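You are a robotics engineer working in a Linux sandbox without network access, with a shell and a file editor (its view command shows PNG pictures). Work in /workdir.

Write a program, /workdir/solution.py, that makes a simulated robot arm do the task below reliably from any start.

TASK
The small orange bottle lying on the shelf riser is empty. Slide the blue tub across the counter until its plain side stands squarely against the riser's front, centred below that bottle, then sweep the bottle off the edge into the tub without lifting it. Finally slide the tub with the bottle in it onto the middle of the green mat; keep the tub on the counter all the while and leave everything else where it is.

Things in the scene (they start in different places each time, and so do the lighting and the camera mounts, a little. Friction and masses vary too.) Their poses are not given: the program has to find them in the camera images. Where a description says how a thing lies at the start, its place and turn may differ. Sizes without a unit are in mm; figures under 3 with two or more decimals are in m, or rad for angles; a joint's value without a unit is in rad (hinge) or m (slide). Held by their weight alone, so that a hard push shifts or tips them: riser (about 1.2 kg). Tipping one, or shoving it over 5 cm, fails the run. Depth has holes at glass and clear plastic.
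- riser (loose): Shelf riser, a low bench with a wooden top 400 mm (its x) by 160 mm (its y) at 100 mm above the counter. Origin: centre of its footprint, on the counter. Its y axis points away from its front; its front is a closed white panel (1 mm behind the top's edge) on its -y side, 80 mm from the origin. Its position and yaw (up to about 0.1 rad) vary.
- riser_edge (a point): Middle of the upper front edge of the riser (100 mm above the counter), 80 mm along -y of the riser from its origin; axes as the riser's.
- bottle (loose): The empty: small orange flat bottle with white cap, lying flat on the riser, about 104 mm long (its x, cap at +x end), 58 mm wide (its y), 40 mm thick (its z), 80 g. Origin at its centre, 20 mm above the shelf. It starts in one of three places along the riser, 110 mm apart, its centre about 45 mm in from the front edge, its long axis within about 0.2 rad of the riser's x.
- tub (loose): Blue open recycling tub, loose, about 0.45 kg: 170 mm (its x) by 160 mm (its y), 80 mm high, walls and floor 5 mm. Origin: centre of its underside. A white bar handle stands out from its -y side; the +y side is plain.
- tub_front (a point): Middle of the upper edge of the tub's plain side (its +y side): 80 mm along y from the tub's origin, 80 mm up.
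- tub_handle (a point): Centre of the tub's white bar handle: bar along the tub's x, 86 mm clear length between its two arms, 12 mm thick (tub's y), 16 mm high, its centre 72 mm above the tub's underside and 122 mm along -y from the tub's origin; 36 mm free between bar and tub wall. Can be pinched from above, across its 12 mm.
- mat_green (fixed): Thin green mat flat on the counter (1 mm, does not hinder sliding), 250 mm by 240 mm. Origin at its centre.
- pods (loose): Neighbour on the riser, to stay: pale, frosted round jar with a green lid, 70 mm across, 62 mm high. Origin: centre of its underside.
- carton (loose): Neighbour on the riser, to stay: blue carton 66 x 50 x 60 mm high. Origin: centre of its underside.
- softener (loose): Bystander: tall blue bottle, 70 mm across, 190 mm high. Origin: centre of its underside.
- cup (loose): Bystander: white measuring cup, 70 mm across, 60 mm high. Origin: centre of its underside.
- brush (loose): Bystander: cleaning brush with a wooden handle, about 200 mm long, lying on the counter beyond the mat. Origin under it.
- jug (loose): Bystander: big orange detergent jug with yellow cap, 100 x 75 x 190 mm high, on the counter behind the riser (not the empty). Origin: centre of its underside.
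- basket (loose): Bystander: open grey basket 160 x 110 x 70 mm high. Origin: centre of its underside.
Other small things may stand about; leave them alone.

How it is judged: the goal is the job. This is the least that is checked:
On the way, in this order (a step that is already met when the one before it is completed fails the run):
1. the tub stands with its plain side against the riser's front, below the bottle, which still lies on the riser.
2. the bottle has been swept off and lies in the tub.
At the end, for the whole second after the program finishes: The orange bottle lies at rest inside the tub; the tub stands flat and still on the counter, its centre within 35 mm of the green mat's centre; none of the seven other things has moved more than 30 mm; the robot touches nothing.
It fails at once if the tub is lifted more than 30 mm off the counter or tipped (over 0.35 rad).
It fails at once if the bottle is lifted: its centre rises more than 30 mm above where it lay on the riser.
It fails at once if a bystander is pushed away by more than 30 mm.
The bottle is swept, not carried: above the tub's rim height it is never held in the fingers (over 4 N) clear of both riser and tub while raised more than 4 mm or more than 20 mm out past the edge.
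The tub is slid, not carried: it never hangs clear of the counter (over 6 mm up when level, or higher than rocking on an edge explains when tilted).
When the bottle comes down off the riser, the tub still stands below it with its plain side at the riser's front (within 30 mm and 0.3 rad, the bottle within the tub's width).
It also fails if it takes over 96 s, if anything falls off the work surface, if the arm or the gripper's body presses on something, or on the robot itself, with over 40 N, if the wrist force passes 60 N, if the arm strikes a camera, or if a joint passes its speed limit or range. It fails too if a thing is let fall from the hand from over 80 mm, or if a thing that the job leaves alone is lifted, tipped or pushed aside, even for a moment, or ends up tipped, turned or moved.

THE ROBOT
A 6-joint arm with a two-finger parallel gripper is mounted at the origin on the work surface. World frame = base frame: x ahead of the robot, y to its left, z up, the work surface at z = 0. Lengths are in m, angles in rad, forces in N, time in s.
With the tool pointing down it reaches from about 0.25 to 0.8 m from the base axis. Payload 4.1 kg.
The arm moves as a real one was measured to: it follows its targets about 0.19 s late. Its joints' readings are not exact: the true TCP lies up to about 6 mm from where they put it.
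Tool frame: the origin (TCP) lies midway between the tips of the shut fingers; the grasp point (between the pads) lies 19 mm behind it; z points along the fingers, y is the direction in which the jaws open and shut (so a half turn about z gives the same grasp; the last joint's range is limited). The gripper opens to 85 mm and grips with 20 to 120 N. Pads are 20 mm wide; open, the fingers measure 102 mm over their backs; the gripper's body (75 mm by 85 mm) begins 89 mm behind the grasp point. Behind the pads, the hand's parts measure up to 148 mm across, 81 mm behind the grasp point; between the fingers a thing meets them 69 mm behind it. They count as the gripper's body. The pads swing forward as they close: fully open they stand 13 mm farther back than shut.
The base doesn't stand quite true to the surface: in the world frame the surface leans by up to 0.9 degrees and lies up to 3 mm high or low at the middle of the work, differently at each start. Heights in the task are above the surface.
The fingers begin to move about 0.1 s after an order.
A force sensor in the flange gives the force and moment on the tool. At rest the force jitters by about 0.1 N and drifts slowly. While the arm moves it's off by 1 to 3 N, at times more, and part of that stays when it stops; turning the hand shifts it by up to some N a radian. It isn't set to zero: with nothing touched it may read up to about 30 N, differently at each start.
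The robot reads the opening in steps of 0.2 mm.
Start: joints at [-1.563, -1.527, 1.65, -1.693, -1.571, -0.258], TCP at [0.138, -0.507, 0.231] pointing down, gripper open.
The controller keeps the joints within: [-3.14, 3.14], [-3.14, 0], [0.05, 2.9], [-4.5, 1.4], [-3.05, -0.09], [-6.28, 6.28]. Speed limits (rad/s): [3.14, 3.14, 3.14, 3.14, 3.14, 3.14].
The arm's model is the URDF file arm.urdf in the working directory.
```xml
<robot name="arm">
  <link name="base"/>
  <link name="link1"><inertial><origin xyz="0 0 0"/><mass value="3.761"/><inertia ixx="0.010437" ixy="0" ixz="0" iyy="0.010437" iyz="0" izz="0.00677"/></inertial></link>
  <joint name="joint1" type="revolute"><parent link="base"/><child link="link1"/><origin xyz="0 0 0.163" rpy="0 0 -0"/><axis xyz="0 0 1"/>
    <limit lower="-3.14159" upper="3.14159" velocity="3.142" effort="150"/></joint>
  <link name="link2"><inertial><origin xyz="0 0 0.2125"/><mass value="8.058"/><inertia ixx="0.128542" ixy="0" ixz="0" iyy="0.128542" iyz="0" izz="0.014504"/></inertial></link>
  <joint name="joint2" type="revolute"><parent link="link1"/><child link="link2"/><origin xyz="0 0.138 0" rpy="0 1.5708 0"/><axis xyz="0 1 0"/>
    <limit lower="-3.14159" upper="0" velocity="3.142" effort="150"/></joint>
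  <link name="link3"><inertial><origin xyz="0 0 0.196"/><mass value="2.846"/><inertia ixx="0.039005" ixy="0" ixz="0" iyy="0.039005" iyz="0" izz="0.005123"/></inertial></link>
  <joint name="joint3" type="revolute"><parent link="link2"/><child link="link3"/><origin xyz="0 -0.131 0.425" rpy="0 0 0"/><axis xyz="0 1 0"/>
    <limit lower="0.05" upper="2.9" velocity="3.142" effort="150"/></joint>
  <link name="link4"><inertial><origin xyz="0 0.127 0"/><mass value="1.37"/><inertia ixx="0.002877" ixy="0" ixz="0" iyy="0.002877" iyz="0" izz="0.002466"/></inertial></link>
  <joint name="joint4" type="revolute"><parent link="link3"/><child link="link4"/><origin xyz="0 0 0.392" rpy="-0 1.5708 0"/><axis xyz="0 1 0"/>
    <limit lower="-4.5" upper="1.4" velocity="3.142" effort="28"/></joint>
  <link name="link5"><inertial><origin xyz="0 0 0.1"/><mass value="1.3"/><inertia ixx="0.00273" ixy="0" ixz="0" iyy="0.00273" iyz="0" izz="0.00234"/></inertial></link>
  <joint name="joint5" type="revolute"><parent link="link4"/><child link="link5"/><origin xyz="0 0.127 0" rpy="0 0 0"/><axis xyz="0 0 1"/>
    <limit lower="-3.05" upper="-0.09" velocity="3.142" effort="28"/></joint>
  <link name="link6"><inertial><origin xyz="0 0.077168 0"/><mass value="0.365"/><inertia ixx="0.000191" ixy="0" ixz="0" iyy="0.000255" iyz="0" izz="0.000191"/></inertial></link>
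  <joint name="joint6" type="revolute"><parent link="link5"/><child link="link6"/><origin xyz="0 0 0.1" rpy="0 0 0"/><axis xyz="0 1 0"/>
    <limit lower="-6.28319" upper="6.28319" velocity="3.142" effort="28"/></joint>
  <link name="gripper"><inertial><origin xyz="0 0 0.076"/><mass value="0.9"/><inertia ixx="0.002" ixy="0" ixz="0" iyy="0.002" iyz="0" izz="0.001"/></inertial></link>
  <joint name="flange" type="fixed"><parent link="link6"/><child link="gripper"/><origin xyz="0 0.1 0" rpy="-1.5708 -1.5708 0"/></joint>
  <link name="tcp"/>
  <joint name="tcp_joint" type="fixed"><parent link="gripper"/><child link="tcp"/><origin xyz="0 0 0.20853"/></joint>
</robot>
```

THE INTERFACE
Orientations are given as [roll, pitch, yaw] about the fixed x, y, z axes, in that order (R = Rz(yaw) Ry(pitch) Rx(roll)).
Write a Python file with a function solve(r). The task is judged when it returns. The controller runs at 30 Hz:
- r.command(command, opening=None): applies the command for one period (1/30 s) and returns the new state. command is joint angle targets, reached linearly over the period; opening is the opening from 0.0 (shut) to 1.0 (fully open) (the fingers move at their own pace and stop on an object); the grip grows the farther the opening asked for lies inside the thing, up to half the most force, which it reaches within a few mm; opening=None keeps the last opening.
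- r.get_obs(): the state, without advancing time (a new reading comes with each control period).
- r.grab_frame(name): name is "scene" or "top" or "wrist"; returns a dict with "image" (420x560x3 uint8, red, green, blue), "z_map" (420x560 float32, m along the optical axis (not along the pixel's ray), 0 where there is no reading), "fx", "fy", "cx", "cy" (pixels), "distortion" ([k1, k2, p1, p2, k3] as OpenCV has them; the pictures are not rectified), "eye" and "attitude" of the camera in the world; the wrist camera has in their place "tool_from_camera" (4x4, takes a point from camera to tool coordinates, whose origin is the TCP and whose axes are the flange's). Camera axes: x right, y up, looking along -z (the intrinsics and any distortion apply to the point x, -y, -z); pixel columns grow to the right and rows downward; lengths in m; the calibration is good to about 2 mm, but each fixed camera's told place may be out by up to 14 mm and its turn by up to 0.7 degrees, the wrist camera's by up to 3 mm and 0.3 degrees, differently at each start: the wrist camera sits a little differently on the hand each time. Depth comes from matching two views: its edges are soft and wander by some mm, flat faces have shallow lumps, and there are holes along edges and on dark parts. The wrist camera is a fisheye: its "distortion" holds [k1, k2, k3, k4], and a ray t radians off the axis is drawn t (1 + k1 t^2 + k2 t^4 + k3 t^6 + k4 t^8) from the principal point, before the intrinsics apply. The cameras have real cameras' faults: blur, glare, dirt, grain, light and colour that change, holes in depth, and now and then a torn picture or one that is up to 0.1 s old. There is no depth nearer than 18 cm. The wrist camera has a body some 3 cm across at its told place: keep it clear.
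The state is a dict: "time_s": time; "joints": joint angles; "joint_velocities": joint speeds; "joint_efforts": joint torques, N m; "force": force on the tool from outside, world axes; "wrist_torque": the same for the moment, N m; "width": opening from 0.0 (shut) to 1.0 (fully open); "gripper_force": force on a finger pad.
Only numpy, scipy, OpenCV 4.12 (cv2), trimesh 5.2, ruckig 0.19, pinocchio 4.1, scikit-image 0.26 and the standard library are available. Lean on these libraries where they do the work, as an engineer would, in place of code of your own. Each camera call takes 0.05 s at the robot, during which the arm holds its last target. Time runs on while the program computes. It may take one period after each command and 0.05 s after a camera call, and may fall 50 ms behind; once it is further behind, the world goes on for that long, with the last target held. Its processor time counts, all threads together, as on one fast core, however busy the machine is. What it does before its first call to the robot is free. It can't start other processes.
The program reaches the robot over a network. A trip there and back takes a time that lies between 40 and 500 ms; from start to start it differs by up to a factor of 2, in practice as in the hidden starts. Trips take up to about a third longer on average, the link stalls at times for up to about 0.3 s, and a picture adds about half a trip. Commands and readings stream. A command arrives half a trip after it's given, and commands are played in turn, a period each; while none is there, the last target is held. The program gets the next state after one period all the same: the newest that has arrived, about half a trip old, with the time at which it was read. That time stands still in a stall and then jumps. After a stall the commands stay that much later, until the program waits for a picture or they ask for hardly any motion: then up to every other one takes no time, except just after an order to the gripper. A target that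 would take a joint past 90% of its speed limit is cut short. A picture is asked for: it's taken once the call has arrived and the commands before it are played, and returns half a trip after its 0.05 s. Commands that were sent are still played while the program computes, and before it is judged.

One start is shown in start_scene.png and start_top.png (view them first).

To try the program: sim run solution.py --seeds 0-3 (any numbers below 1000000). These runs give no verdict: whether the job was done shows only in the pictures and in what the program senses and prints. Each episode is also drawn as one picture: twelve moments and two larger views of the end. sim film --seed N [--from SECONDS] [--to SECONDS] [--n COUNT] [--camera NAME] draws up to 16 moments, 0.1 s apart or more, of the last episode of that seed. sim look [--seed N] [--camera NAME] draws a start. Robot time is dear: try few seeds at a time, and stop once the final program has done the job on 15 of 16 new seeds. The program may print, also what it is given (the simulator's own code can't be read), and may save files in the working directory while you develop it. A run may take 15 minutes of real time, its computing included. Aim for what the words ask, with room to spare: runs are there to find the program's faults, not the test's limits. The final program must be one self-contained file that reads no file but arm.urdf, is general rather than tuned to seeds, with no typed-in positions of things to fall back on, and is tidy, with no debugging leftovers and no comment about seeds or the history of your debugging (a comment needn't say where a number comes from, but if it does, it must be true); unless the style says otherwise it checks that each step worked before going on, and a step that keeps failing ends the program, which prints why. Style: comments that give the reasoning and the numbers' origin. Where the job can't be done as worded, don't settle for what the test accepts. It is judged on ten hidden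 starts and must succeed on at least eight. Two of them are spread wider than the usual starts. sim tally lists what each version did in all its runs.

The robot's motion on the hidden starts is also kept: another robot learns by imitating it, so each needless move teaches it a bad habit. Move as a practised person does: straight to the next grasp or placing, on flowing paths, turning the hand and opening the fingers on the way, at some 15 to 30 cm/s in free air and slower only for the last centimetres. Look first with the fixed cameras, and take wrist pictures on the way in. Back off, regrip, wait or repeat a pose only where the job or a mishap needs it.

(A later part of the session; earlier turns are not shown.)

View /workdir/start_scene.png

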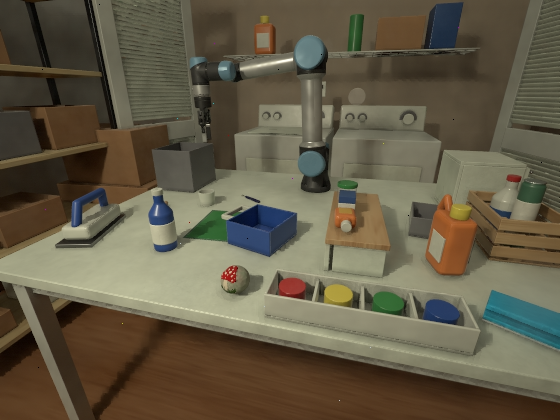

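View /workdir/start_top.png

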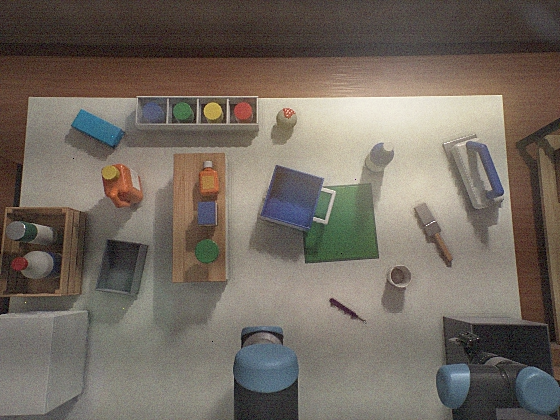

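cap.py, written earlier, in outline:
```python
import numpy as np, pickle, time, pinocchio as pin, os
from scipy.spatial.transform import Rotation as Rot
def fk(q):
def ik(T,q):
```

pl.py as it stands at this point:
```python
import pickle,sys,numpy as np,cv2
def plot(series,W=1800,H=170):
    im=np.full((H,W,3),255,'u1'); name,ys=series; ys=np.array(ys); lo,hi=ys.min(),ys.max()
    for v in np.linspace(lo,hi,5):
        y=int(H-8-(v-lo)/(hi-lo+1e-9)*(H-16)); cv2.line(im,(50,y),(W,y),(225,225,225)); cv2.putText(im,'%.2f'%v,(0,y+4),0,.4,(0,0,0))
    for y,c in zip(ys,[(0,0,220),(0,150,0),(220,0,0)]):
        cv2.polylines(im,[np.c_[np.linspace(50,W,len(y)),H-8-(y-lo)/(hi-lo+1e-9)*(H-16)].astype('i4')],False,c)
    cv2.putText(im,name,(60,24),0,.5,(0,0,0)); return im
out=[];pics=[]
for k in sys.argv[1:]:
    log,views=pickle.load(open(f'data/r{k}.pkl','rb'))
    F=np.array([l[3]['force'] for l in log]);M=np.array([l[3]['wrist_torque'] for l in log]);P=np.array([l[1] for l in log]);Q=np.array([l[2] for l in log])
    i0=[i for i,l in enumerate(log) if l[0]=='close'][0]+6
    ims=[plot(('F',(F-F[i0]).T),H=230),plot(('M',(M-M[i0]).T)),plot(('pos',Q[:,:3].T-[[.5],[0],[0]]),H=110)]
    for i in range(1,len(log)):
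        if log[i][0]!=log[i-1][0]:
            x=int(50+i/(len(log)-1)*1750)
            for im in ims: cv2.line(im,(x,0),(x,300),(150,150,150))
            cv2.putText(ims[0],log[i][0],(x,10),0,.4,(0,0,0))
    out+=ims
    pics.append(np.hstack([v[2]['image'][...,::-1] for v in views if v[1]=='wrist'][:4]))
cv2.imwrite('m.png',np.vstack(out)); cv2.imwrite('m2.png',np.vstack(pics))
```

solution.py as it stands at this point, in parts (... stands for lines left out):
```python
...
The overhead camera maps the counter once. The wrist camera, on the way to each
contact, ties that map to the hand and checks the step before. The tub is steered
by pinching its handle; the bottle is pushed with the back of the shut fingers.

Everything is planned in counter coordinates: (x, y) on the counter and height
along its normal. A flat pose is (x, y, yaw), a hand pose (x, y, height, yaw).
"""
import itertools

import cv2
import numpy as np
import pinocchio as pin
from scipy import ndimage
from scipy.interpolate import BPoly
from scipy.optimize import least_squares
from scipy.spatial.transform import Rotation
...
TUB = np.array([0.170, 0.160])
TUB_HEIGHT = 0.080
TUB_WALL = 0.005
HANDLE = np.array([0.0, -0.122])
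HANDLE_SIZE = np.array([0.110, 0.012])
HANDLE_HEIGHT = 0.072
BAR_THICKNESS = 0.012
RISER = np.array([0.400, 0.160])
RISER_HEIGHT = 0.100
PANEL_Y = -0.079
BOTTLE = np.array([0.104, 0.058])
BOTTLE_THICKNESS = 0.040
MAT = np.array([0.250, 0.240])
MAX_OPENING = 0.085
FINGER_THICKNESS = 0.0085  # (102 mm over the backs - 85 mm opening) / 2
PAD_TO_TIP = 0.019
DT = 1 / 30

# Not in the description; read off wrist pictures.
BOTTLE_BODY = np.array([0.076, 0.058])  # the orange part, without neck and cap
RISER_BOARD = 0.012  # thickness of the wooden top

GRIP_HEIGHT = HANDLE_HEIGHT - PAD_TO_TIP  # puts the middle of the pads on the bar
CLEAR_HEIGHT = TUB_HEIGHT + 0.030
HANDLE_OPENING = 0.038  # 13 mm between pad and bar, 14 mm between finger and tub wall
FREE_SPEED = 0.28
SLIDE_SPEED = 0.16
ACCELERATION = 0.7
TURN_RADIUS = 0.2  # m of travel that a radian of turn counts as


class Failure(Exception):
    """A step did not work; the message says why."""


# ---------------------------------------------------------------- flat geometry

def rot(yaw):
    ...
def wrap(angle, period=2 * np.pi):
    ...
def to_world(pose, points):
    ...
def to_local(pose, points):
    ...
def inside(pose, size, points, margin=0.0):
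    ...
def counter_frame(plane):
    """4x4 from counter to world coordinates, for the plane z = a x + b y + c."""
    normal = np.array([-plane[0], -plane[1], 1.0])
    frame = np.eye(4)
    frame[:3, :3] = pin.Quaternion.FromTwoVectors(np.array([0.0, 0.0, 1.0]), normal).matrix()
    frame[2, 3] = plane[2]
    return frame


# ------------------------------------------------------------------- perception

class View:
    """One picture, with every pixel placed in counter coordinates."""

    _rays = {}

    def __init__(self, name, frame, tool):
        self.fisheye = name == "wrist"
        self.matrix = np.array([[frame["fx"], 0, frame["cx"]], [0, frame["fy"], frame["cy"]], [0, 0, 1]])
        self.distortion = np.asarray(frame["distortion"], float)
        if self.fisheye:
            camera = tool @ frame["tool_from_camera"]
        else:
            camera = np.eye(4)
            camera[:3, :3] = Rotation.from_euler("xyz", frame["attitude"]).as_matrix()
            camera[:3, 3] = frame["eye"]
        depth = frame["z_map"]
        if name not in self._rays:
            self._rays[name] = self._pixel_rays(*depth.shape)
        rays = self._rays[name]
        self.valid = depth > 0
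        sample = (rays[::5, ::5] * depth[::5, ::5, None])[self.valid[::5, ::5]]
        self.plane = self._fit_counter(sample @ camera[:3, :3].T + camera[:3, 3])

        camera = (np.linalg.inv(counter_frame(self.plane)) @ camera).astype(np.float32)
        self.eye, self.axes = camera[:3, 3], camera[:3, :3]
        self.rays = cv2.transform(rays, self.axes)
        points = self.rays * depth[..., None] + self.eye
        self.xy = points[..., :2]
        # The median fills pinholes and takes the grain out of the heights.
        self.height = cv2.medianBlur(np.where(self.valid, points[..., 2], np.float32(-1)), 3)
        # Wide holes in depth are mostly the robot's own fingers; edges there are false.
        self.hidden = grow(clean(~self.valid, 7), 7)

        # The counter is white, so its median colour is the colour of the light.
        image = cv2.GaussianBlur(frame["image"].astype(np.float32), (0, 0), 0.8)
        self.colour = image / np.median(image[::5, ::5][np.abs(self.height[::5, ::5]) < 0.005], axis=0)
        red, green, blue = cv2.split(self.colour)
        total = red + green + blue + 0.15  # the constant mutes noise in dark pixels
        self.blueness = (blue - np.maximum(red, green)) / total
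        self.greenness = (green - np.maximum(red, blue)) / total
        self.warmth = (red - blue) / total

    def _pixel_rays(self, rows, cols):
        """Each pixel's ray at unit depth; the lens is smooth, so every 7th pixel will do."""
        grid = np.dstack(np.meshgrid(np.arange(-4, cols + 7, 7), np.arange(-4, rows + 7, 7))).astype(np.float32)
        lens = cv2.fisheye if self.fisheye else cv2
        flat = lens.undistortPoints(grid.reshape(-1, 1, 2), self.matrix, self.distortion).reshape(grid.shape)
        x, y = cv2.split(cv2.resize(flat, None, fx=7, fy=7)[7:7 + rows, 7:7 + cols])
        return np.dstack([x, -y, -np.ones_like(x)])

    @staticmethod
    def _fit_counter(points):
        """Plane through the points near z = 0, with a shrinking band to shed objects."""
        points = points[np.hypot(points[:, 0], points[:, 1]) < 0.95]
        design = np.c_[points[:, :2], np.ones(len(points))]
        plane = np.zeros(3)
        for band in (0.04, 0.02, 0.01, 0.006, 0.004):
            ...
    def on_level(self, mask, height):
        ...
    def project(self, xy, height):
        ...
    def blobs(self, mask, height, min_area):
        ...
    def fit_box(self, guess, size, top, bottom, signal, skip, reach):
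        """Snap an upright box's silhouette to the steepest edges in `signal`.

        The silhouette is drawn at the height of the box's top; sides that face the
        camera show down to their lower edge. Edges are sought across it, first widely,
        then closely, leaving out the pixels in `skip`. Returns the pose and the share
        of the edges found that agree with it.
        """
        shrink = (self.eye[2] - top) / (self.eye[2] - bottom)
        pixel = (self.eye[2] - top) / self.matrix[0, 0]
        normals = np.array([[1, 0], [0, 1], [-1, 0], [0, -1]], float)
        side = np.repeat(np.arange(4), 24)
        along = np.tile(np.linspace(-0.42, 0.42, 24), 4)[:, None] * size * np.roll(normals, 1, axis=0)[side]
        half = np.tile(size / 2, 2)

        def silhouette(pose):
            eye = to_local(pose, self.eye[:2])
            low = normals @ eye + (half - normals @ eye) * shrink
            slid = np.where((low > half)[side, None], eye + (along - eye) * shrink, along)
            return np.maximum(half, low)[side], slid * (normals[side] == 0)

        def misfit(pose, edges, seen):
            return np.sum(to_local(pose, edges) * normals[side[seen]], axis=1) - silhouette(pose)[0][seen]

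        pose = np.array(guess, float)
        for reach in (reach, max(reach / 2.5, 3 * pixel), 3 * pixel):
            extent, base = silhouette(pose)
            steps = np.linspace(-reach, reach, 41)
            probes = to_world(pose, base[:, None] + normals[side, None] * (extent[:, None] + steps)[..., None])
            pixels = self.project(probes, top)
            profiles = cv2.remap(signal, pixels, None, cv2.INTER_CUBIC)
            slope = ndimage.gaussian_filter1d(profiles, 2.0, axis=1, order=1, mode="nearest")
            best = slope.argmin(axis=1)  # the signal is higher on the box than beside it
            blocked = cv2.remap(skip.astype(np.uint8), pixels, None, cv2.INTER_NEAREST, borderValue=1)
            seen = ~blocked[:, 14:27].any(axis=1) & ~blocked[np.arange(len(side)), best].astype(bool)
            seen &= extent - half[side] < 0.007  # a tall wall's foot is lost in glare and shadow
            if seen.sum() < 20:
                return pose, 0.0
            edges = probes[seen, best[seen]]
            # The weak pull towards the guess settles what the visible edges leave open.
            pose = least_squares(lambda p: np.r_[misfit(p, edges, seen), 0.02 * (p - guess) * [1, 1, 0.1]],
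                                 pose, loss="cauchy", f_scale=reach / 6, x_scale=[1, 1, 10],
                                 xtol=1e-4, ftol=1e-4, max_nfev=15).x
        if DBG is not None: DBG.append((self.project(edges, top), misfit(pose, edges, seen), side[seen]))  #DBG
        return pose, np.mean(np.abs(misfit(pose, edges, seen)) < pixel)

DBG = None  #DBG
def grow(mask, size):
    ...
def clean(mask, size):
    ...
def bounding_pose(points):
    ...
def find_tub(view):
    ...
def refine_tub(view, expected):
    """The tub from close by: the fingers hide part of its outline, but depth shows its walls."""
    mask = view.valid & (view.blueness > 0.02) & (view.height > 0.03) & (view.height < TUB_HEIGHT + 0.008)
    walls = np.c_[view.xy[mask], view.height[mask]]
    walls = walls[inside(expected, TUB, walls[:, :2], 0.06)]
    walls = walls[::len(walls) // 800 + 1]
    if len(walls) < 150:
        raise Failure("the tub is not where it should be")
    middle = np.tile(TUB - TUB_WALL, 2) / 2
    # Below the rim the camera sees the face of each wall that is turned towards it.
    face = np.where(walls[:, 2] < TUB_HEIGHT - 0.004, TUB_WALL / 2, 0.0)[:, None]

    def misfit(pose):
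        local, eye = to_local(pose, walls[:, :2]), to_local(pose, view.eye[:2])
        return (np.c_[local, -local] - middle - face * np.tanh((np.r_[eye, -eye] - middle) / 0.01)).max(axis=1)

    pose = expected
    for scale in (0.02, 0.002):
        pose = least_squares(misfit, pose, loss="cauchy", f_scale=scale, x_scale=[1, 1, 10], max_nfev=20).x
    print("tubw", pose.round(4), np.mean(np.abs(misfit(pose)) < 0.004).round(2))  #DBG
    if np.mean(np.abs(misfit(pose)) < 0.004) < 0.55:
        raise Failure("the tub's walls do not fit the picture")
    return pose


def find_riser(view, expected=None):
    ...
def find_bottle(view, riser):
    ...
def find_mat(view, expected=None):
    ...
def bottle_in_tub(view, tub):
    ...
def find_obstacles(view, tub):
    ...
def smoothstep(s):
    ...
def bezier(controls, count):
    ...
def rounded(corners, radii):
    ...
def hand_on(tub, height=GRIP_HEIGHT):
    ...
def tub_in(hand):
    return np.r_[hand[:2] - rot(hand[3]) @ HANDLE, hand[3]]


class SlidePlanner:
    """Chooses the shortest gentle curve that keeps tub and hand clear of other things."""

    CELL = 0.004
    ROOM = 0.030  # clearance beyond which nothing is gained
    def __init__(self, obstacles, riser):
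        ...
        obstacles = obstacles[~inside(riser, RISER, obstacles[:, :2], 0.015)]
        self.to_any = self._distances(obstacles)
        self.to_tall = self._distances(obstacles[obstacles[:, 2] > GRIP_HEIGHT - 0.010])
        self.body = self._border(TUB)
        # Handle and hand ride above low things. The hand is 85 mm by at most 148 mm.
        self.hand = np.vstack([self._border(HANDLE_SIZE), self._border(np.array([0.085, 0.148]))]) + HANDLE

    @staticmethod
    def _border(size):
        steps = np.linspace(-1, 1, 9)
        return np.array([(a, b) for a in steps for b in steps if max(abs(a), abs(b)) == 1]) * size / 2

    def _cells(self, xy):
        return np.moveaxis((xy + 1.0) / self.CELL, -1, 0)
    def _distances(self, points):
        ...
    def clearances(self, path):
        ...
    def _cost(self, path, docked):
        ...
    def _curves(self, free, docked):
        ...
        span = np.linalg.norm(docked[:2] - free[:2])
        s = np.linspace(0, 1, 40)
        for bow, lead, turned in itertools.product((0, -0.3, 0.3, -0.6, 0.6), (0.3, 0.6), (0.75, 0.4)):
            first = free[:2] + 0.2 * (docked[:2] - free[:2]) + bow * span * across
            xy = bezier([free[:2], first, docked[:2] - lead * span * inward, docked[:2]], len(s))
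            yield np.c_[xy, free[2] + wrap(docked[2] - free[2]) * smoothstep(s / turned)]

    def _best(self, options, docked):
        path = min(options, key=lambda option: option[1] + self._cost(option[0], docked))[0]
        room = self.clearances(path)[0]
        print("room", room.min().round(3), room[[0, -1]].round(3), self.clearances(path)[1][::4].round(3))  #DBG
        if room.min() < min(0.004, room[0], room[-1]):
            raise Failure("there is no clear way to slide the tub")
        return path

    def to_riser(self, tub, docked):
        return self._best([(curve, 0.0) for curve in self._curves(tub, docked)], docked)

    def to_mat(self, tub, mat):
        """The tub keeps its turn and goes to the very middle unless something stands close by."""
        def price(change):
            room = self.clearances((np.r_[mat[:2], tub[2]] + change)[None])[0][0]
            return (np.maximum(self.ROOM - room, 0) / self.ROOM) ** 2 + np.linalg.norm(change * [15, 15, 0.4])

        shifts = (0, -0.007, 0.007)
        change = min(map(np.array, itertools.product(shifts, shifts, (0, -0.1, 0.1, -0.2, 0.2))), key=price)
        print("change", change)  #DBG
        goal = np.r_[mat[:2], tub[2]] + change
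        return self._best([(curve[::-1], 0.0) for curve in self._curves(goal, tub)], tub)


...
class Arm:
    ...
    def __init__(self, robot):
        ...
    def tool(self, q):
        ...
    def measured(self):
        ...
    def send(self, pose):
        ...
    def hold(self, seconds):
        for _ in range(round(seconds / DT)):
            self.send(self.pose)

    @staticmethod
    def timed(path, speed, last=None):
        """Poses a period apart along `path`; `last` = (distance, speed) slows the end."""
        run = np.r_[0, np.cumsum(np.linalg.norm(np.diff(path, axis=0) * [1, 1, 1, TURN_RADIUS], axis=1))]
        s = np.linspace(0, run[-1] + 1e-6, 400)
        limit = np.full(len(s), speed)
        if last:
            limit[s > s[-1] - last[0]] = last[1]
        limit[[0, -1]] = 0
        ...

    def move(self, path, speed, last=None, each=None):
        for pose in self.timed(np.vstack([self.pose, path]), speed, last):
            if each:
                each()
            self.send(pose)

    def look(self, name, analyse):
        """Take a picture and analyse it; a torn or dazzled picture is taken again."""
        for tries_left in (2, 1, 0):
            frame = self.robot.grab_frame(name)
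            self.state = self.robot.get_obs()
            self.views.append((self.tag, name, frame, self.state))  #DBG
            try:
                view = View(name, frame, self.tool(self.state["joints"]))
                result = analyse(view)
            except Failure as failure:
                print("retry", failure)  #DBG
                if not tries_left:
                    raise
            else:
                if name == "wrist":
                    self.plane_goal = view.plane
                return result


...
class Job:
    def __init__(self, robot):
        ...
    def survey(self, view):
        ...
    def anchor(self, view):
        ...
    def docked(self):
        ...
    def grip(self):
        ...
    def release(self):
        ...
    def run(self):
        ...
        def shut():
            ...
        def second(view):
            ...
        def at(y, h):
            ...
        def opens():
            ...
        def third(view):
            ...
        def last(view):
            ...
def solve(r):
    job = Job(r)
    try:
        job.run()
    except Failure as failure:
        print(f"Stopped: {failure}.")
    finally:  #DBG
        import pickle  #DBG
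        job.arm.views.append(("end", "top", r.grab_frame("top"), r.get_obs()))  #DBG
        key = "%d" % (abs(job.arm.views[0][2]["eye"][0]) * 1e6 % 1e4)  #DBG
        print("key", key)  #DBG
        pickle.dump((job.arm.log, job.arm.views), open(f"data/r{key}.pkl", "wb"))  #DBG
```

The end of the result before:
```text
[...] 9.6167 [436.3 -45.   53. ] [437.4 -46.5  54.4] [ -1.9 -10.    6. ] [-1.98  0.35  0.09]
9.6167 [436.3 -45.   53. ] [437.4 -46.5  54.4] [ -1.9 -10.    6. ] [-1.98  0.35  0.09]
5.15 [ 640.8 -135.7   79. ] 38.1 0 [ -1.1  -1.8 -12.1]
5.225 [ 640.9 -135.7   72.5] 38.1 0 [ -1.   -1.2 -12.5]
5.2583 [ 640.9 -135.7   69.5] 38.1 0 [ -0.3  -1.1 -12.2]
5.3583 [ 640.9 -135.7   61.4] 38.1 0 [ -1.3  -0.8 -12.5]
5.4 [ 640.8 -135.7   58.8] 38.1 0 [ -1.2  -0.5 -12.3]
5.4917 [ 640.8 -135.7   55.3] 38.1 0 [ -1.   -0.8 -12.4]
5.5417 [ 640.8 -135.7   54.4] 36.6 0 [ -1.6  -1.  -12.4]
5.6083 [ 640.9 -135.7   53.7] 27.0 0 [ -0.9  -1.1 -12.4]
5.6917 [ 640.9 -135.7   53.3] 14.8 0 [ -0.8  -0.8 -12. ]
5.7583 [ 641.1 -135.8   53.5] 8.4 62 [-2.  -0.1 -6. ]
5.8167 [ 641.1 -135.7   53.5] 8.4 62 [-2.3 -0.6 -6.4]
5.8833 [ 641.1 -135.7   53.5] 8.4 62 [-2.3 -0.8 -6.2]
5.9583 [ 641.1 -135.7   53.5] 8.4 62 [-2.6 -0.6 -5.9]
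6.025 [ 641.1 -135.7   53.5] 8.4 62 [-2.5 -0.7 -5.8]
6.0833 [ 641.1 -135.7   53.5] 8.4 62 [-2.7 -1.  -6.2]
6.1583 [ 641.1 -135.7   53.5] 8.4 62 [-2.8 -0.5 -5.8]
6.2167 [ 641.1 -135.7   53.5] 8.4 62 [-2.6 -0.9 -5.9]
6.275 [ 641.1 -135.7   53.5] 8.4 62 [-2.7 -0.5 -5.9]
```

```bash
cd /workdir; cat > cal.py <<'E'
import pickle,glob
from solution import *
import solution
from cap import fk,m,d
np.set_printoptions(suppress=True,linewidth=160,precision=4)
G={}
def add(key,f,q):
    T=fk(q); v=View('wrist',f,T)
    C=np.linalg.inv(T@f['tool_from_camera'])
    pts=np.array([[x+T[0,3],y+T[1,3]] for x,y in((0,0),(.15,0),(-.15,0),(0,.15),(0,-.15))]); pts=np.c_[pts,pts@v.plane[:2]+v.plane[2],np.ones(5)]
    G.setdefault(key,[]).append((np.array(q),f['tool_from_camera'],pts@C.T))
key=lambda f:"%d"%(abs(f['eye'][0])*1e6%1e4)
for fn in glob.glob('data/c*.pkl'):
    D=pickle.load(open(fn,'rb'))
    for k in '01': add(key(D['top']),D['w'+k],D['o'+k]['joints'])
for fn in glob.glob('data/r*.pkl'):
    log,views=pickle.load(open(fn,'rb'))
    for t,n,f,s in views:
        if n=='wrist': add(key(views[0][2]),f,s['joints'])
K=list(G); print({k:len(G[k]) for k in K})
def res(x,mode,raw=False):
    r=[]
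    for i,k in enumerate(K):
        p=x[4+6*i:10+6*i]; E=np.eye(4);E[:3,:3]=pin.exp3(np.r_[p[3:5],0]);E[2,3]=p[5]
        for q,tc,pts in G[k]:
            dq=np.zeros(6)
            if mode=='const': dq[1:5]=x[:4]
            if mode=='j4': dq[3]=x[0]
            if mode=='j2': dq[1]=x[0]
            if mode=='j3': dq[2]=x[0]
            if mode=='sag': dq[1:4]=-pin.computeGeneralizedGravity(m,d,q)[1:4]*x[:3]/[30,20,2.5]
            w=pts@(fk(q+dq)@tc@E).T; r+=list((w[:,2]-(w[:,0]-.5)*p[0]-w[:,1]*p[1]-p[2])/.0004)
        if not raw: r+=list(p/[.008,.008,.003,.003,.003,.002])
    return np.array(r) if raw else np.r_[r,x[:4]/.02]
for mode in['none','const','j2','j3','j4','sag']:
    s=least_squares(res,np.zeros(4+6*len(K)),args=(mode,)); print(mode,round(s.cost,1),(res(s.x,mode,True).std()*.4).round(3),s.x[:4]); 
    if mode in('const','sag'):print(s.x[4:].reshape(-1,6))
E
python cal.py
```

```text
{'7165': 2, '6105': 6, '2818': 6}
none 151.5 0.805 [0. 0. 0. 0.]
const 59.7 0.48 [ 0.0087 -0.0159  0.0231 -0.0061]
[[ 0.0103  0.0037  0.0029  0.0016 -0.0017 -0.0013]
 [-0.0174 -0.0003  0.0046  0.0008 -0.0018 -0.002 ]
 [-0.0024  0.0108  0.0037 -0.0001  0.0012 -0.0011]]
j2 113.2 0.701 [ 0.0101  0.      0.     -0.    ]
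j3 116.9 0.714 [ 0.0077 -0.      0.     -0.    ]
j4 111.2 0.691 [ 0.0083  0.     -0.      0.    ]
sag 74.7 0.49 [ 0.0039 -0.0215  0.0333 -0.    ]
[[ 0.0148  0.0043  0.0072  0.0025  0.0016 -0.0031]
 [-0.0121  0.0009  0.0089  0.0009 -0.0029 -0.0038]
 [ 0.002   0.0127  0.0077 -0.0003  0.0004 -0.0032]]
```

```bash
cd /workdir; sim film --seed 2 --from 13.8 --to 16.2 --n 16 --camera wrist
```

```text
picture: /workdir/pics/part_0_2.png
```

View /workdir/pics/part_0_2.png

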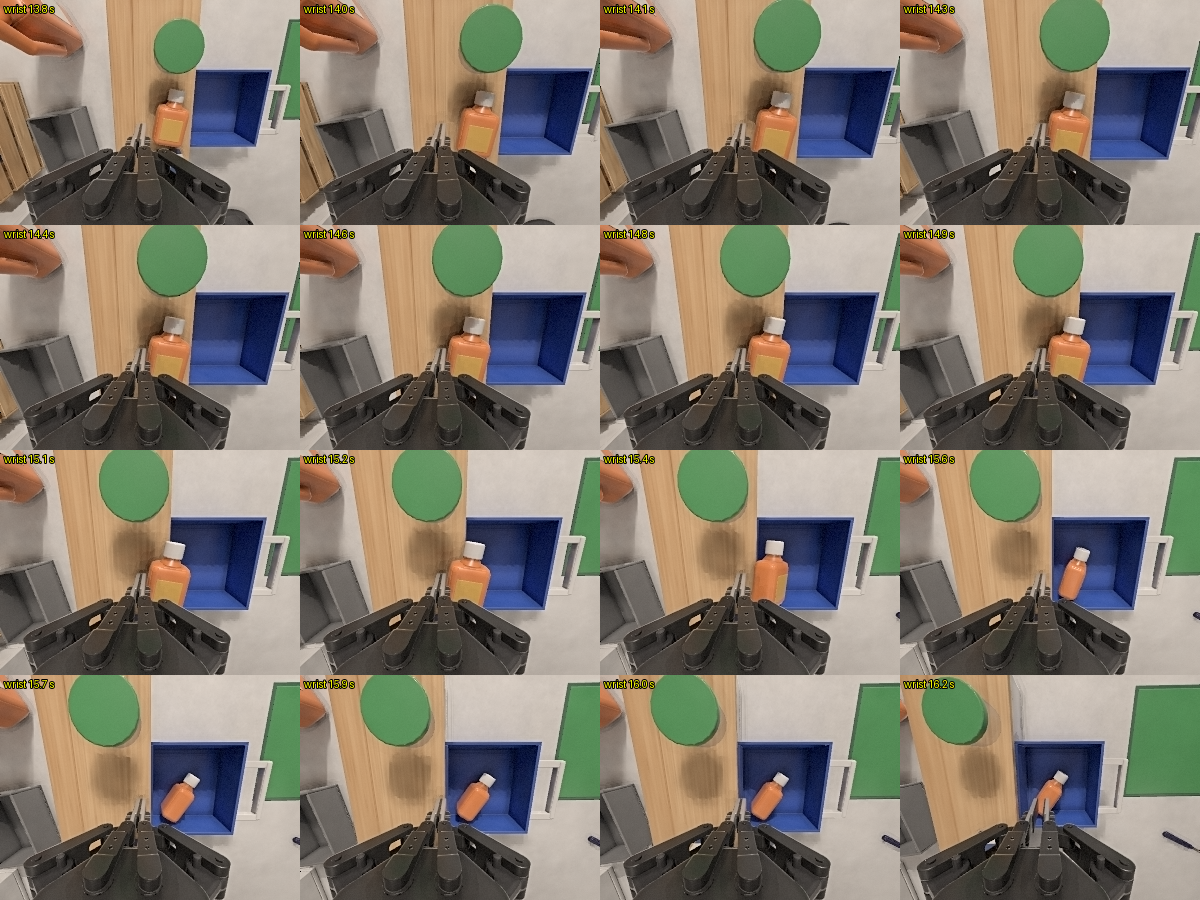

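```bash
cd /workdir; python - <<'E'
s=open('solution.py').read()
s=''.join(l for l in s.splitlines(True) if '#DBG' not in l)
a=s.index("    @staticmethod\n    def timed")
s=s[:a]+'''    def plan(self, path, speed):
        """Poses a period apart from here along `path`; `speed` is a limit, or a function of the poses."""
        path = np.vstack([self.pose, path])
        metric = [1, 1, 1, TURN_RADIUS]
        run = np.r_[0, np.cumsum(np.linalg.norm(np.diff(path, axis=0) * metric, axis=1))]

        def at(s):
            return np.column_stack([np.interp(s, run, column) for column in path.T])

        s, step = np.linspace(0, run[-1] + 1e-6, 400, retstep=True)
        bend = np.linalg.norm(ndimage.gaussian_filter1d(np.gradient(np.gradient(
            at(s) * metric, step, axis=0), step, axis=0), 6, axis=0), axis=1)
        limit = np.minimum(speed(at(s)) if callable(speed) else speed, np.sqrt(ACCELERATION / (bend + 1e-6)))
        limit[[0, -1]] = 0
        # The fastest speed from which every limit ahead and behind can be met.
        v = np.sqrt((limit ** 2 + 2 * ACCELERATION * np.abs(s[:, None] - s)).min(axis=1))
        t = np.r_[0, np.cumsum(2 * step / (v[1:] + v[:-1]))]
        poses = at(np.interp(np.arange(-DT, t[-1] + 3 * DT, DT), t, s))
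        return ndimage.uniform_filter1d(poses, 5, axis=0, mode="nearest")  # softens the jerk

    def move(self, path, speed=FREE_SPEED, opening=None, above=0.0):
        """Follow a path, setting the fingers to `opening` as soon as they are `above` a height."""
        for pose in self.plan(path, speed):
            if opening is not None and pose[2] > above:
                self.opening = opening
            self.send(pose)

    def look(self, name, analyse):
        """Take a picture and analyse it; one that makes no sense is taken again."""
        if name == "wrist":
            self.hold(0.13)  # pictures can be 0.1 s old, so the lagging arm must be nearly still
        for tries_left in (3, 2, 1, 0):
            frame = self.robot.grab_frame(name)
            self.state = self.robot.get_obs()
            try:
                view = View(name, frame, self.tool(self.state["joints"]))
                result = analyse(view)
            except Failure:
                if not tries_left:
                    raise
            else:
                if name == "wrist":
                    self.plane_goal = view.plane
                return result


# ------------------------------------------------------------------------- task

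class Job:
    """The three steps, each checked in a wrist picture and repeated only if it missed."""

    def __init__(self, robot):
        self.arm = Arm(robot)
        self.tub = self.riser = self.bottle = self.mat = self.obstacles = None
        self.unloaded = 0.0  # the wrist's upward force just before the pinch

    def run(self):
        self.survey()
        self.approach()
        self.dock()
        self.sweep()
        self.deliver()

    def survey(self):
        """Map the counter from above, trusting it once two pictures agree."""
        def read(view):
            tub, riser = find_tub(view), find_riser(view)
            bottle = find_bottle(view, riser)
            if bottle is None:
                raise Failure("the bottle was not found on the riser")
            return np.array([tub, riser, bottle, find_mat(view)]), find_obstacles(view, tub)

        seen = []
        for _ in range(5):
            poses, self.obstacles = self.arm.look("top", read)
            for earlier in seen:
                if np.abs(poses - earlier)[:, :2].max() < 0.006 and abs(poses[0, 2] - earlier[0, 2]) < 0.1:
                    self.tub, self.riser, self.bottle, self.mat = poses
                    return
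            seen.append(poses)
        raise Failure("the overhead pictures do not agree with each other")

    def approach(self):
        """Go towards the handle and shift the overhead map to where the hand sees the tub.

        That map is out by up to 3 cm as a whole, but true to a millimetre or two within itself.
        """
        self.arm.move([self.near_handle([-0.04, 0.0], TRAVEL_HEIGHT)], opening=HANDLE_OPENING)
        tub = self.arm.look("wrist", lambda view: refine_tub(view, self.tub))
        shift = np.r_[tub[:2] - self.tub[:2], 0.0]
        self.tub = tub
        self.riser, self.bottle, self.mat, self.obstacles = (
            thing + shift for thing in (self.riser, self.bottle, self.mat, self.obstacles))

    def near_handle(self, offset, height):
        return hand_on(np.r_[to_world(self.tub, offset), self.tub[2]], height)

    def docked_pose(self):
        along = to_local(self.riser, self.bottle[:2])[0]
        return np.r_[to_world(self.riser, [along, PANEL_Y - TUB[1] / 2]), self.riser[2]]

    def pinch(self):
        """Come down on the handle and shut on it."""
        arm = self.arm
        for _ in range(TRIES):
            # Aiming 2 mm outside the bar draws the tub off the riser rather than into it.
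            above, grip = (self.near_handle([0.0, -0.002], h) for h in (CLEAR_HEIGHT + 0.02, GRIP_HEIGHT))
            arm.move(rounded([arm.pose, above, grip], [0.04]),
                     lambda poses: np.where(poses[:, 2] < TUB_HEIGHT, 0.12, FREE_SPEED), HANDLE_OPENING)
            arm.hold(0.1)
            arm.opening = 0.0
            idle = []

            def shut(state):
                if state["width"] * MAX_OPENING > 2 * BAR_THICKNESS:
                    idle.append(state["force"][2])
                return state["gripper_force"] > 40 or state["width"] < 0.02

            # Squeezed between the soft pads, the 12 mm bar reads about 8 mm.
            if arm.wait(shut) and idle and 0.005 < arm.state["width"] * MAX_OPENING < BAR_THICKNESS + 0.004:
                self.unloaded = np.median(idle)
                return
            print("The pinch missed the handle.")
            self.release()
            arm.move([arm.pose + [0, 0, LOOK_HEIGHT - arm.pose[2], 0]])
            self.tub = arm.look("wrist", lambda view: refine_tub(view, self.tub))
        raise Failure("the handle could not be gripped")

    def release(self):
        self.arm.opening = HANDLE_OPENING
        if not self.arm.wait(lambda state: state["width"] * MAX_OPENING > BAR_THICKNESS + 0.002):
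            raise Failure("the fingers did not open")

    def slide(self, path, speed, arrived=lambda: False):
        """Steer the pinched tub along `path`, keeping it pressed lightly on the counter."""
        arm = self.arm
        trim = 0.0
        for pose in arm.plan(hand_on(path[1:]), speed):
            press = arm.state["force"][2] - self.unloaded
            if abs(press) > 35:
                self.release()
                raise Failure("the tub is jammed")
            trim = np.clip(trim + YIELD * (press - PRESS) * DT, -0.005, 0.005)
            arm.send(pose + [0, 0, trim, 0])
            if arrived():
                break
        self.tub = tub_in(arm.pose)

    def push_home(self, path):
        """Slide to the riser, creeping over the last stretch until the wrist feels it."""
        docked = path[-1]
        recent = deque(maxlen=4)

        def gap(hand):
            return -to_local(docked, hand[..., :2])[..., 1] + HANDLE[1]

        def touched():
            # The moment about the bar is far steadier than the force, and jumps on contact.
            moment = self.arm.state["wrist_torque"][:2] @ rot(docked[2])[:, 0]
            if gap(self.arm.measured()) < CREEP_LENGTH + 0.002:
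                recent.append(moment)
            return bool(recent) and max(recent) - moment > CONTACT_MOMENT

        beyond = np.r_[to_world(docked, [0.0, 0.007]), docked[2]]
        self.slide(np.vstack([path, beyond]),
                   lambda poses: np.where(gap(poses) < CREEP_LENGTH, CREEP_SPEED, SLIDE_SPEED), touched)

    def read_shelf(self, view):
        tub, riser = refine_tub(view, self.tub), find_riser(view, self.riser)
        bottle = find_bottle(view, riser)
        if bottle is None:
            raise Failure("the bottle is no longer seen on the riser")
        self.tub, self.riser, self.bottle = tub, riser, bottle

    def dock(self):
        arm = self.arm
        for _ in range(TRIES):
            path = SlidePlanner(self.obstacles, self.riser).to_riser(self.tub, self.docked_pose())
            self.pinch()
            self.push_home(path)
            self.release()
            # Halfway to the back of the bottle, the camera sees tub, edge and bottle together.
            over = np.r_[to_world(self.tub, [-0.015, 0.07]), LOOK_HEIGHT + 0.015, self.tub[2]]
            arm.move(rounded([arm.pose, arm.pose + [0, 0, 0.1, 0], over], [0.05]), opening=0.0, above=CLEAR_HEIGHT)
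            arm.look("wrist", self.read_shelf)
            aside, inward = to_local(self.docked_pose(), self.tub[:2])
            askew = wrap(self.tub[2] - self.riser[2])
            print(f"Tub at the riser: gap {-1000 * inward:.1f} mm, {1000 * aside:.1f} mm off centre, "
                  f"{askew:.3f} rad askew.")
            if -inward < 0.005 and abs(aside) < 0.015 and abs(askew) < 0.06:
                return
        raise Failure("the tub could not be set against the riser")

    def sweep(self):
        """Push the bottle over the edge with the back of the shut fingers, then on to the handle."""
        arm = self.arm
        low = RISER_HEIGHT + 0.011  # tips clear of the board, finger across the bottle's side
        high = RISER_HEIGHT + BOTTLE_THICKNESS + 0.035

        def read(view):
            self.tub = refine_tub(view, self.tub)
            if bottle_in_tub(view, self.tub):
                return True
            self.read_shelf(view)
            return False

        for _ in range(TRIES):
            # The thin neck puts the centre of mass some 6 mm from the middle, towards the base.
            along, middle = to_local(self.riser, to_world(self.bottle, [-0.006, 0.0]))
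            turn = self.bottle[2] - self.riser[2]
            rear = middle + (BOTTLE_BODY * np.abs([np.sin(turn), np.cos(turn)])).sum() / 2
            behind, edge = rear + FINGER_THICKNESS + 0.022, -RISER[1] / 2
            stroke = [np.r_[to_world(self.riser, [along, y]), height, self.riser[2]]
                      for y, height in ((behind, high), (behind, low), (edge - 0.010, low))]
            arm.move(rounded([arm.pose, *stroke, self.near_handle([-0.02, 0.03], LOOK_HEIGHT)], [0.03, 0.016, 0.02]),
                     lambda poses: np.where(poses[:, 2] < low + 0.003, SWEEP_SPEED, FREE_SPEED),
                     opening=HANDLE_OPENING, when=lambda pose: to_local(self.riser, pose[:2])[1] < edge - 0.04)
            if arm.look("wrist", read):
                print("The bottle is in the tub.")
                return
            print("The bottle is still on the riser.")
            arm.opening = 0.0
        raise Failure("the bottle could not be swept into the tub")

    def deliver(self):
        arm = self.arm

        def read(view):
            tub = refine_tub(view, self.tub)
            if not bottle_in_tub(view, tub):
                raise Failure("the bottle is no longer seen in the tub")
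            self.tub, self.mat = tub, find_mat(view, self.mat)

        for _ in range(TRIES):
            path = SlidePlanner(self.obstacles, self.riser).to_mat(self.tub, self.mat)
            self.pinch()
            self.slide(path, SLIDE_SPEED)
            arm.hold(0.1)  # the arm is 0.19 s late and the fingers only 0.1 s
            self.release()
            arm.move([arm.pose + [0, 0, LOOK_HEIGHT - arm.pose[2], 0]])
            arm.look("wrist", read)
            miss = np.linalg.norm(self.tub[:2] - self.mat[:2])
            print(f"Tub on the mat, {1000 * miss:.1f} mm from its middle.")
            if miss < 0.020:
                return
        raise Failure("the tub could not be centred on the mat")


def solve(r):
    try:
        Job(r).run()
    except Failure as failure:
        print(f"Stopped: {failure}.")
'''
s=s.replace('''    def move(self, path, speed=FREE_SPEED, opening=None, above=0.0):
        """Follow a path, setting the fingers to `opening` as soon as they are `above` a height."""
        for pose in self.plan(path, speed):
            if opening is not None and pose[2] > above:''','''    def move(self, path, speed=FREE_SPEED, opening=None, when=lambda pose: True):
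        """Follow a path, setting the fingers to `opening` on the way, once `when` allows it."""
        for pose in self.plan(path, speed):
            if opening is not None and when(pose):''')
s=s.replace("[0.05]), opening=0.0, above=CLEAR_HEIGHT)","[0.05]),\n                     opening=0.0, when=lambda pose: pose[2] > CLEAR_HEIGHT)")
s=s.replace('''            self.send(self.pose)

''','''            self.send(self.pose)

    def wait(self, condition):
        """Hold still until the state meets `condition`; False if that takes over 2.5 s."""
        for _ in range(round(2.5 / DT)):
            self.send(self.pose)
            if condition(self.state):
                return True
        return False

''',1)
a=s.index("# Not in the description"); b=s.index("class Failure")
s=s[:a]+'''# Not in the description; estimated from wrist pictures.
BOTTLE_BODY = np.array([0.082, 0.058])  # the orange part, without the cap
RISER_BOARD = 0.012  # thickness of the wooden top

# Heights of the fingertips above the counter, m.
GRIP_HEIGHT = HANDLE_HEIGHT - PAD_TO_TIP  # puts the middle of the pads on the bar
CLEAR_HEIGHT = TUB_HEIGHT + 0.030
LOOK_HEIGHT = 0.18  # the whole tub fits in the wrist picture
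TRAVEL_HEIGHT = 0.23  # 40 mm over the tallest things, the 190 mm bottles

HANDLE_OPENING = 0.038  # 13 mm between pad and bar, 14 mm between finger and tub wall
FREE_SPEED = 0.28
SLIDE_SPEED = 0.17
SWEEP_SPEED = 0.09  # gentle enough that the bottle drops into the near half of the tub
ACCELERATION = 0.7
TURN_RADIUS = 0.2  # m of travel that a radian of turn counts as
TRIES = 3

# A felt contact takes about 0.4 s to stop the arm, so creeping nudges the riser under 3 mm.
CREEP_SPEED = 0.007
CREEP_LENGTH = 0.007  # the cameras place the riser to within a few mm
CONTACT_MOMENT = 0.18  # N m: about 1 N at the bar, 0.19 m below the sensor

# While sliding, the hand's height gives way until it presses the handle down by PRESS.
PRESS = 3.0  # N: as much as the sensor errs in motion; 8 N would rock the tub on its near edge
YIELD = 0.00012  # m/s per N: slow enough to be stable with a stiff grip and that 0.4 s delay


'''+s[b:]
s=s.replace("import itertools\n","import itertools\nfrom collections import deque\n")
s=s.replace("np.abs(misfit(pose, edges, seen)) < pixel)","np.abs(misfit(pose, edges, seen)) < max(pixel, 0.002))")
s=s.replace("< 0.004) < 0.55:","< 0.004) < 0.65:")
s=s.replace('''    def _best(self, options, docked):
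        path = min(options, key=lambda option: option[1] + self._cost(option[0], docked))[0]''','''    def _best(self, curves, docked):
        path = min(curves, key=lambda curve: self._cost(curve, docked))''')
s=s.replace("self._best([(curve, 0.0) for curve in self._curves(tub, docked)], docked)","self._best(self._curves(tub, docked), docked)").replace("self._best([(curve[::-1], 0.0) for curve in self._curves(goal, tub)], tub)","self._best((curve[::-1] for curve in self._curves(goal, tub)), tub)")
s=s.replace("ROOM = 0.030","ROOM = 0.025")
s=s.replace("    def look(self","    def look(self").replace("max(pixel, 0.002))\n\n\n\n","max(pixel, 0.002))\n\n\n")
open('solution.py','w').write(s)
E
cat > tail.py <<'E'


# ---- dev logging
import pickle,sys
class Rec:
    def __init__(s,r): s.r=r; s.log=[]; s.views=[]; s.job=None
    def tag(s):
        f=sys._getframe(2)
        while f and not isinstance(f.f_locals.get('self'),Job): f=f.f_back
        return f.f_code.co_name if f else 'end'
    def get_obs(s): return s.r.get_obs()
    def command(s,q,o=None):
        st=s.r.command(q,o); a=s.job.arm; a.state=st; s.log.append((s.tag(),a.pose,a.measured(),st)); return st
    def grab_frame(s,n):
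        f=s.r.grab_frame(n); s.views.append((s.tag(),n,f,s.r.get_obs())); return f
_ph=Job.push_home
def ph(self,path):
    _ph(self,path); print('  stop: measured past prediction %.1f mm, cmd %.1f, trim %.1f, room %.3f'%(1e3*to_local(path[-1],tub_in(self.arm.measured())[:2])[1],1e3*to_local(path[-1],self.tub[:2])[1],1e3*(self.arm.pose[2]-GRIP_HEIGHT),SlidePlanner(self.obstacles,self.riser).clearances(path)[0].min()))
Job.push_home=ph
_tm=SlidePlanner.to_mat
def tm(self,t,m):
    p=_tm(self,t,m); print('  mat room %.3f'%self.clearances(p)[0].min(),(p[-1]-np.r_[m[:2],t[2]]).round(3)); return p
SlidePlanner.to_mat=tm
def solve(r):
    R=Rec(r); R.job=Job(R)
    try: R.job.run()
    except Failure as e: print('Stopped',e)
    finally:
        R.grab_frame('top'); key="%d"%(abs(R.views[0][2]['eye'][0])*1e6%1e4); print('key',key,'pictures',len(R.views)-1)
        try:
            a,b=[find_riser(View('top',R.views[i][2],None)) for i in(0,-1)]; print('  riser shove',(to_local(a,b[:2])*1e3).round(1),round(b[2]-a[2],4))
        except Failure as e: print(e)
        pickle.dump((R.log,R.views),open(f'data/r{key}.pkl','wb'))
E
sed -i "s/l\[0\]=='close'\]\[0\]+6/l[0]=='pinch' and l[3]['width']<.43][0]/" pl.py
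cat solution.py tail.py > dev.py; sim run dev.py --seeds 3-6
```

```text
seed 3: ran (22.22 s, 0.68 s of it while the program computed)
  peaks (forces smoothed over 0.04 s; joint_speed as a share of its limit): {'wrist_N': 11.35, 'joint_speed': 0.17}
  printed:
      stop: measured past prediction -0.6 mm, cmd 2.5, trim -0.3, room 0.053
    Tub at the riser: gap -0.7 mm, -0.6 mm off centre, -0.011 rad askew.
    The bottle is in the tub.
      mat room 0.022 [0. 0. 0.]
    Tub on the mat, 4.9 mm from its middle.
    key 7165 pictures 6
      riser shove [-0.7  1.7] -0.0039
seed 4: ran (23.64 s, 0.67 s of it while the program computed)
  peaks (forces smoothed over 0.04 s; joint_speed as a share of its limit): {'wrist_N': 14.81, 'joint_speed': 0.23}
  printed:
      stop: measured past prediction -1.9 mm, cmd 1.4, trim 1.9, room 0.077
    Tub at the riser: gap -1.8 mm, 5.5 mm off centre, -0.011 rad askew.
    The bottle is in the tub.
      mat room 0.047 [0. 0. 0.]
    Tub on the mat, 2.3 mm from its middle.
    key 3609 pictures 6
      riser shove [-0.1  1.1] -0.0087
seed 5: ran (22.52 s, 0.53 s of it while the program computed)
  peaks (forces smoothed over 0.04 s; joint_speed as a share of its limit): {'wrist_N': 9.67, 'joint_speed': 0.19}
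  printed:
      stop: measured past prediction -3.3 mm, cmd 0.4, trim 0.7, room 0.121
    Tub at the riser: gap -2.1 mm, 3.3 mm off centre, -0.007 rad askew.
    The bottle is in the tub.
      mat room 0.114 [0. 0. 0.]
    Tub on the mat, 5.2 mm from its middle.
    key 2710 pictures 6
      riser shove [-0.3  2. ] -0.0064
seed 6: ran (24.38 s, 0.82 s of it while the program computed)
  peaks (forces smoothed over 0.04 s; joint_speed as a share of its limit): {'wrist_N': 15.6, 'joint_speed': 0.18}
  printed:
      stop: measured past prediction 0.8 mm, cmd 4.0, trim -0.1, room 0.112
    Tub at the riser: gap -1.9 mm, 0.1 mm off centre, 0.002 rad askew.
    The bottle is in the tub.
      mat room 0.070 [0. 0. 0.]
    Tub on the mat, 4.3 mm from its middle.
    key 1332 pictures 6
      riser shove [0.4 2.1] -0.0033
seed 3 drawn, picture: /workdir/pics/film_9_3.png
seed 4 drawn, picture: /workdir/pics/film_9_4.png
seed 5 drawn, picture: /workdir/pics/film_9_5.png
seed 6 drawn, picture: /workdir/pics/film_9_6.png
4 run
```

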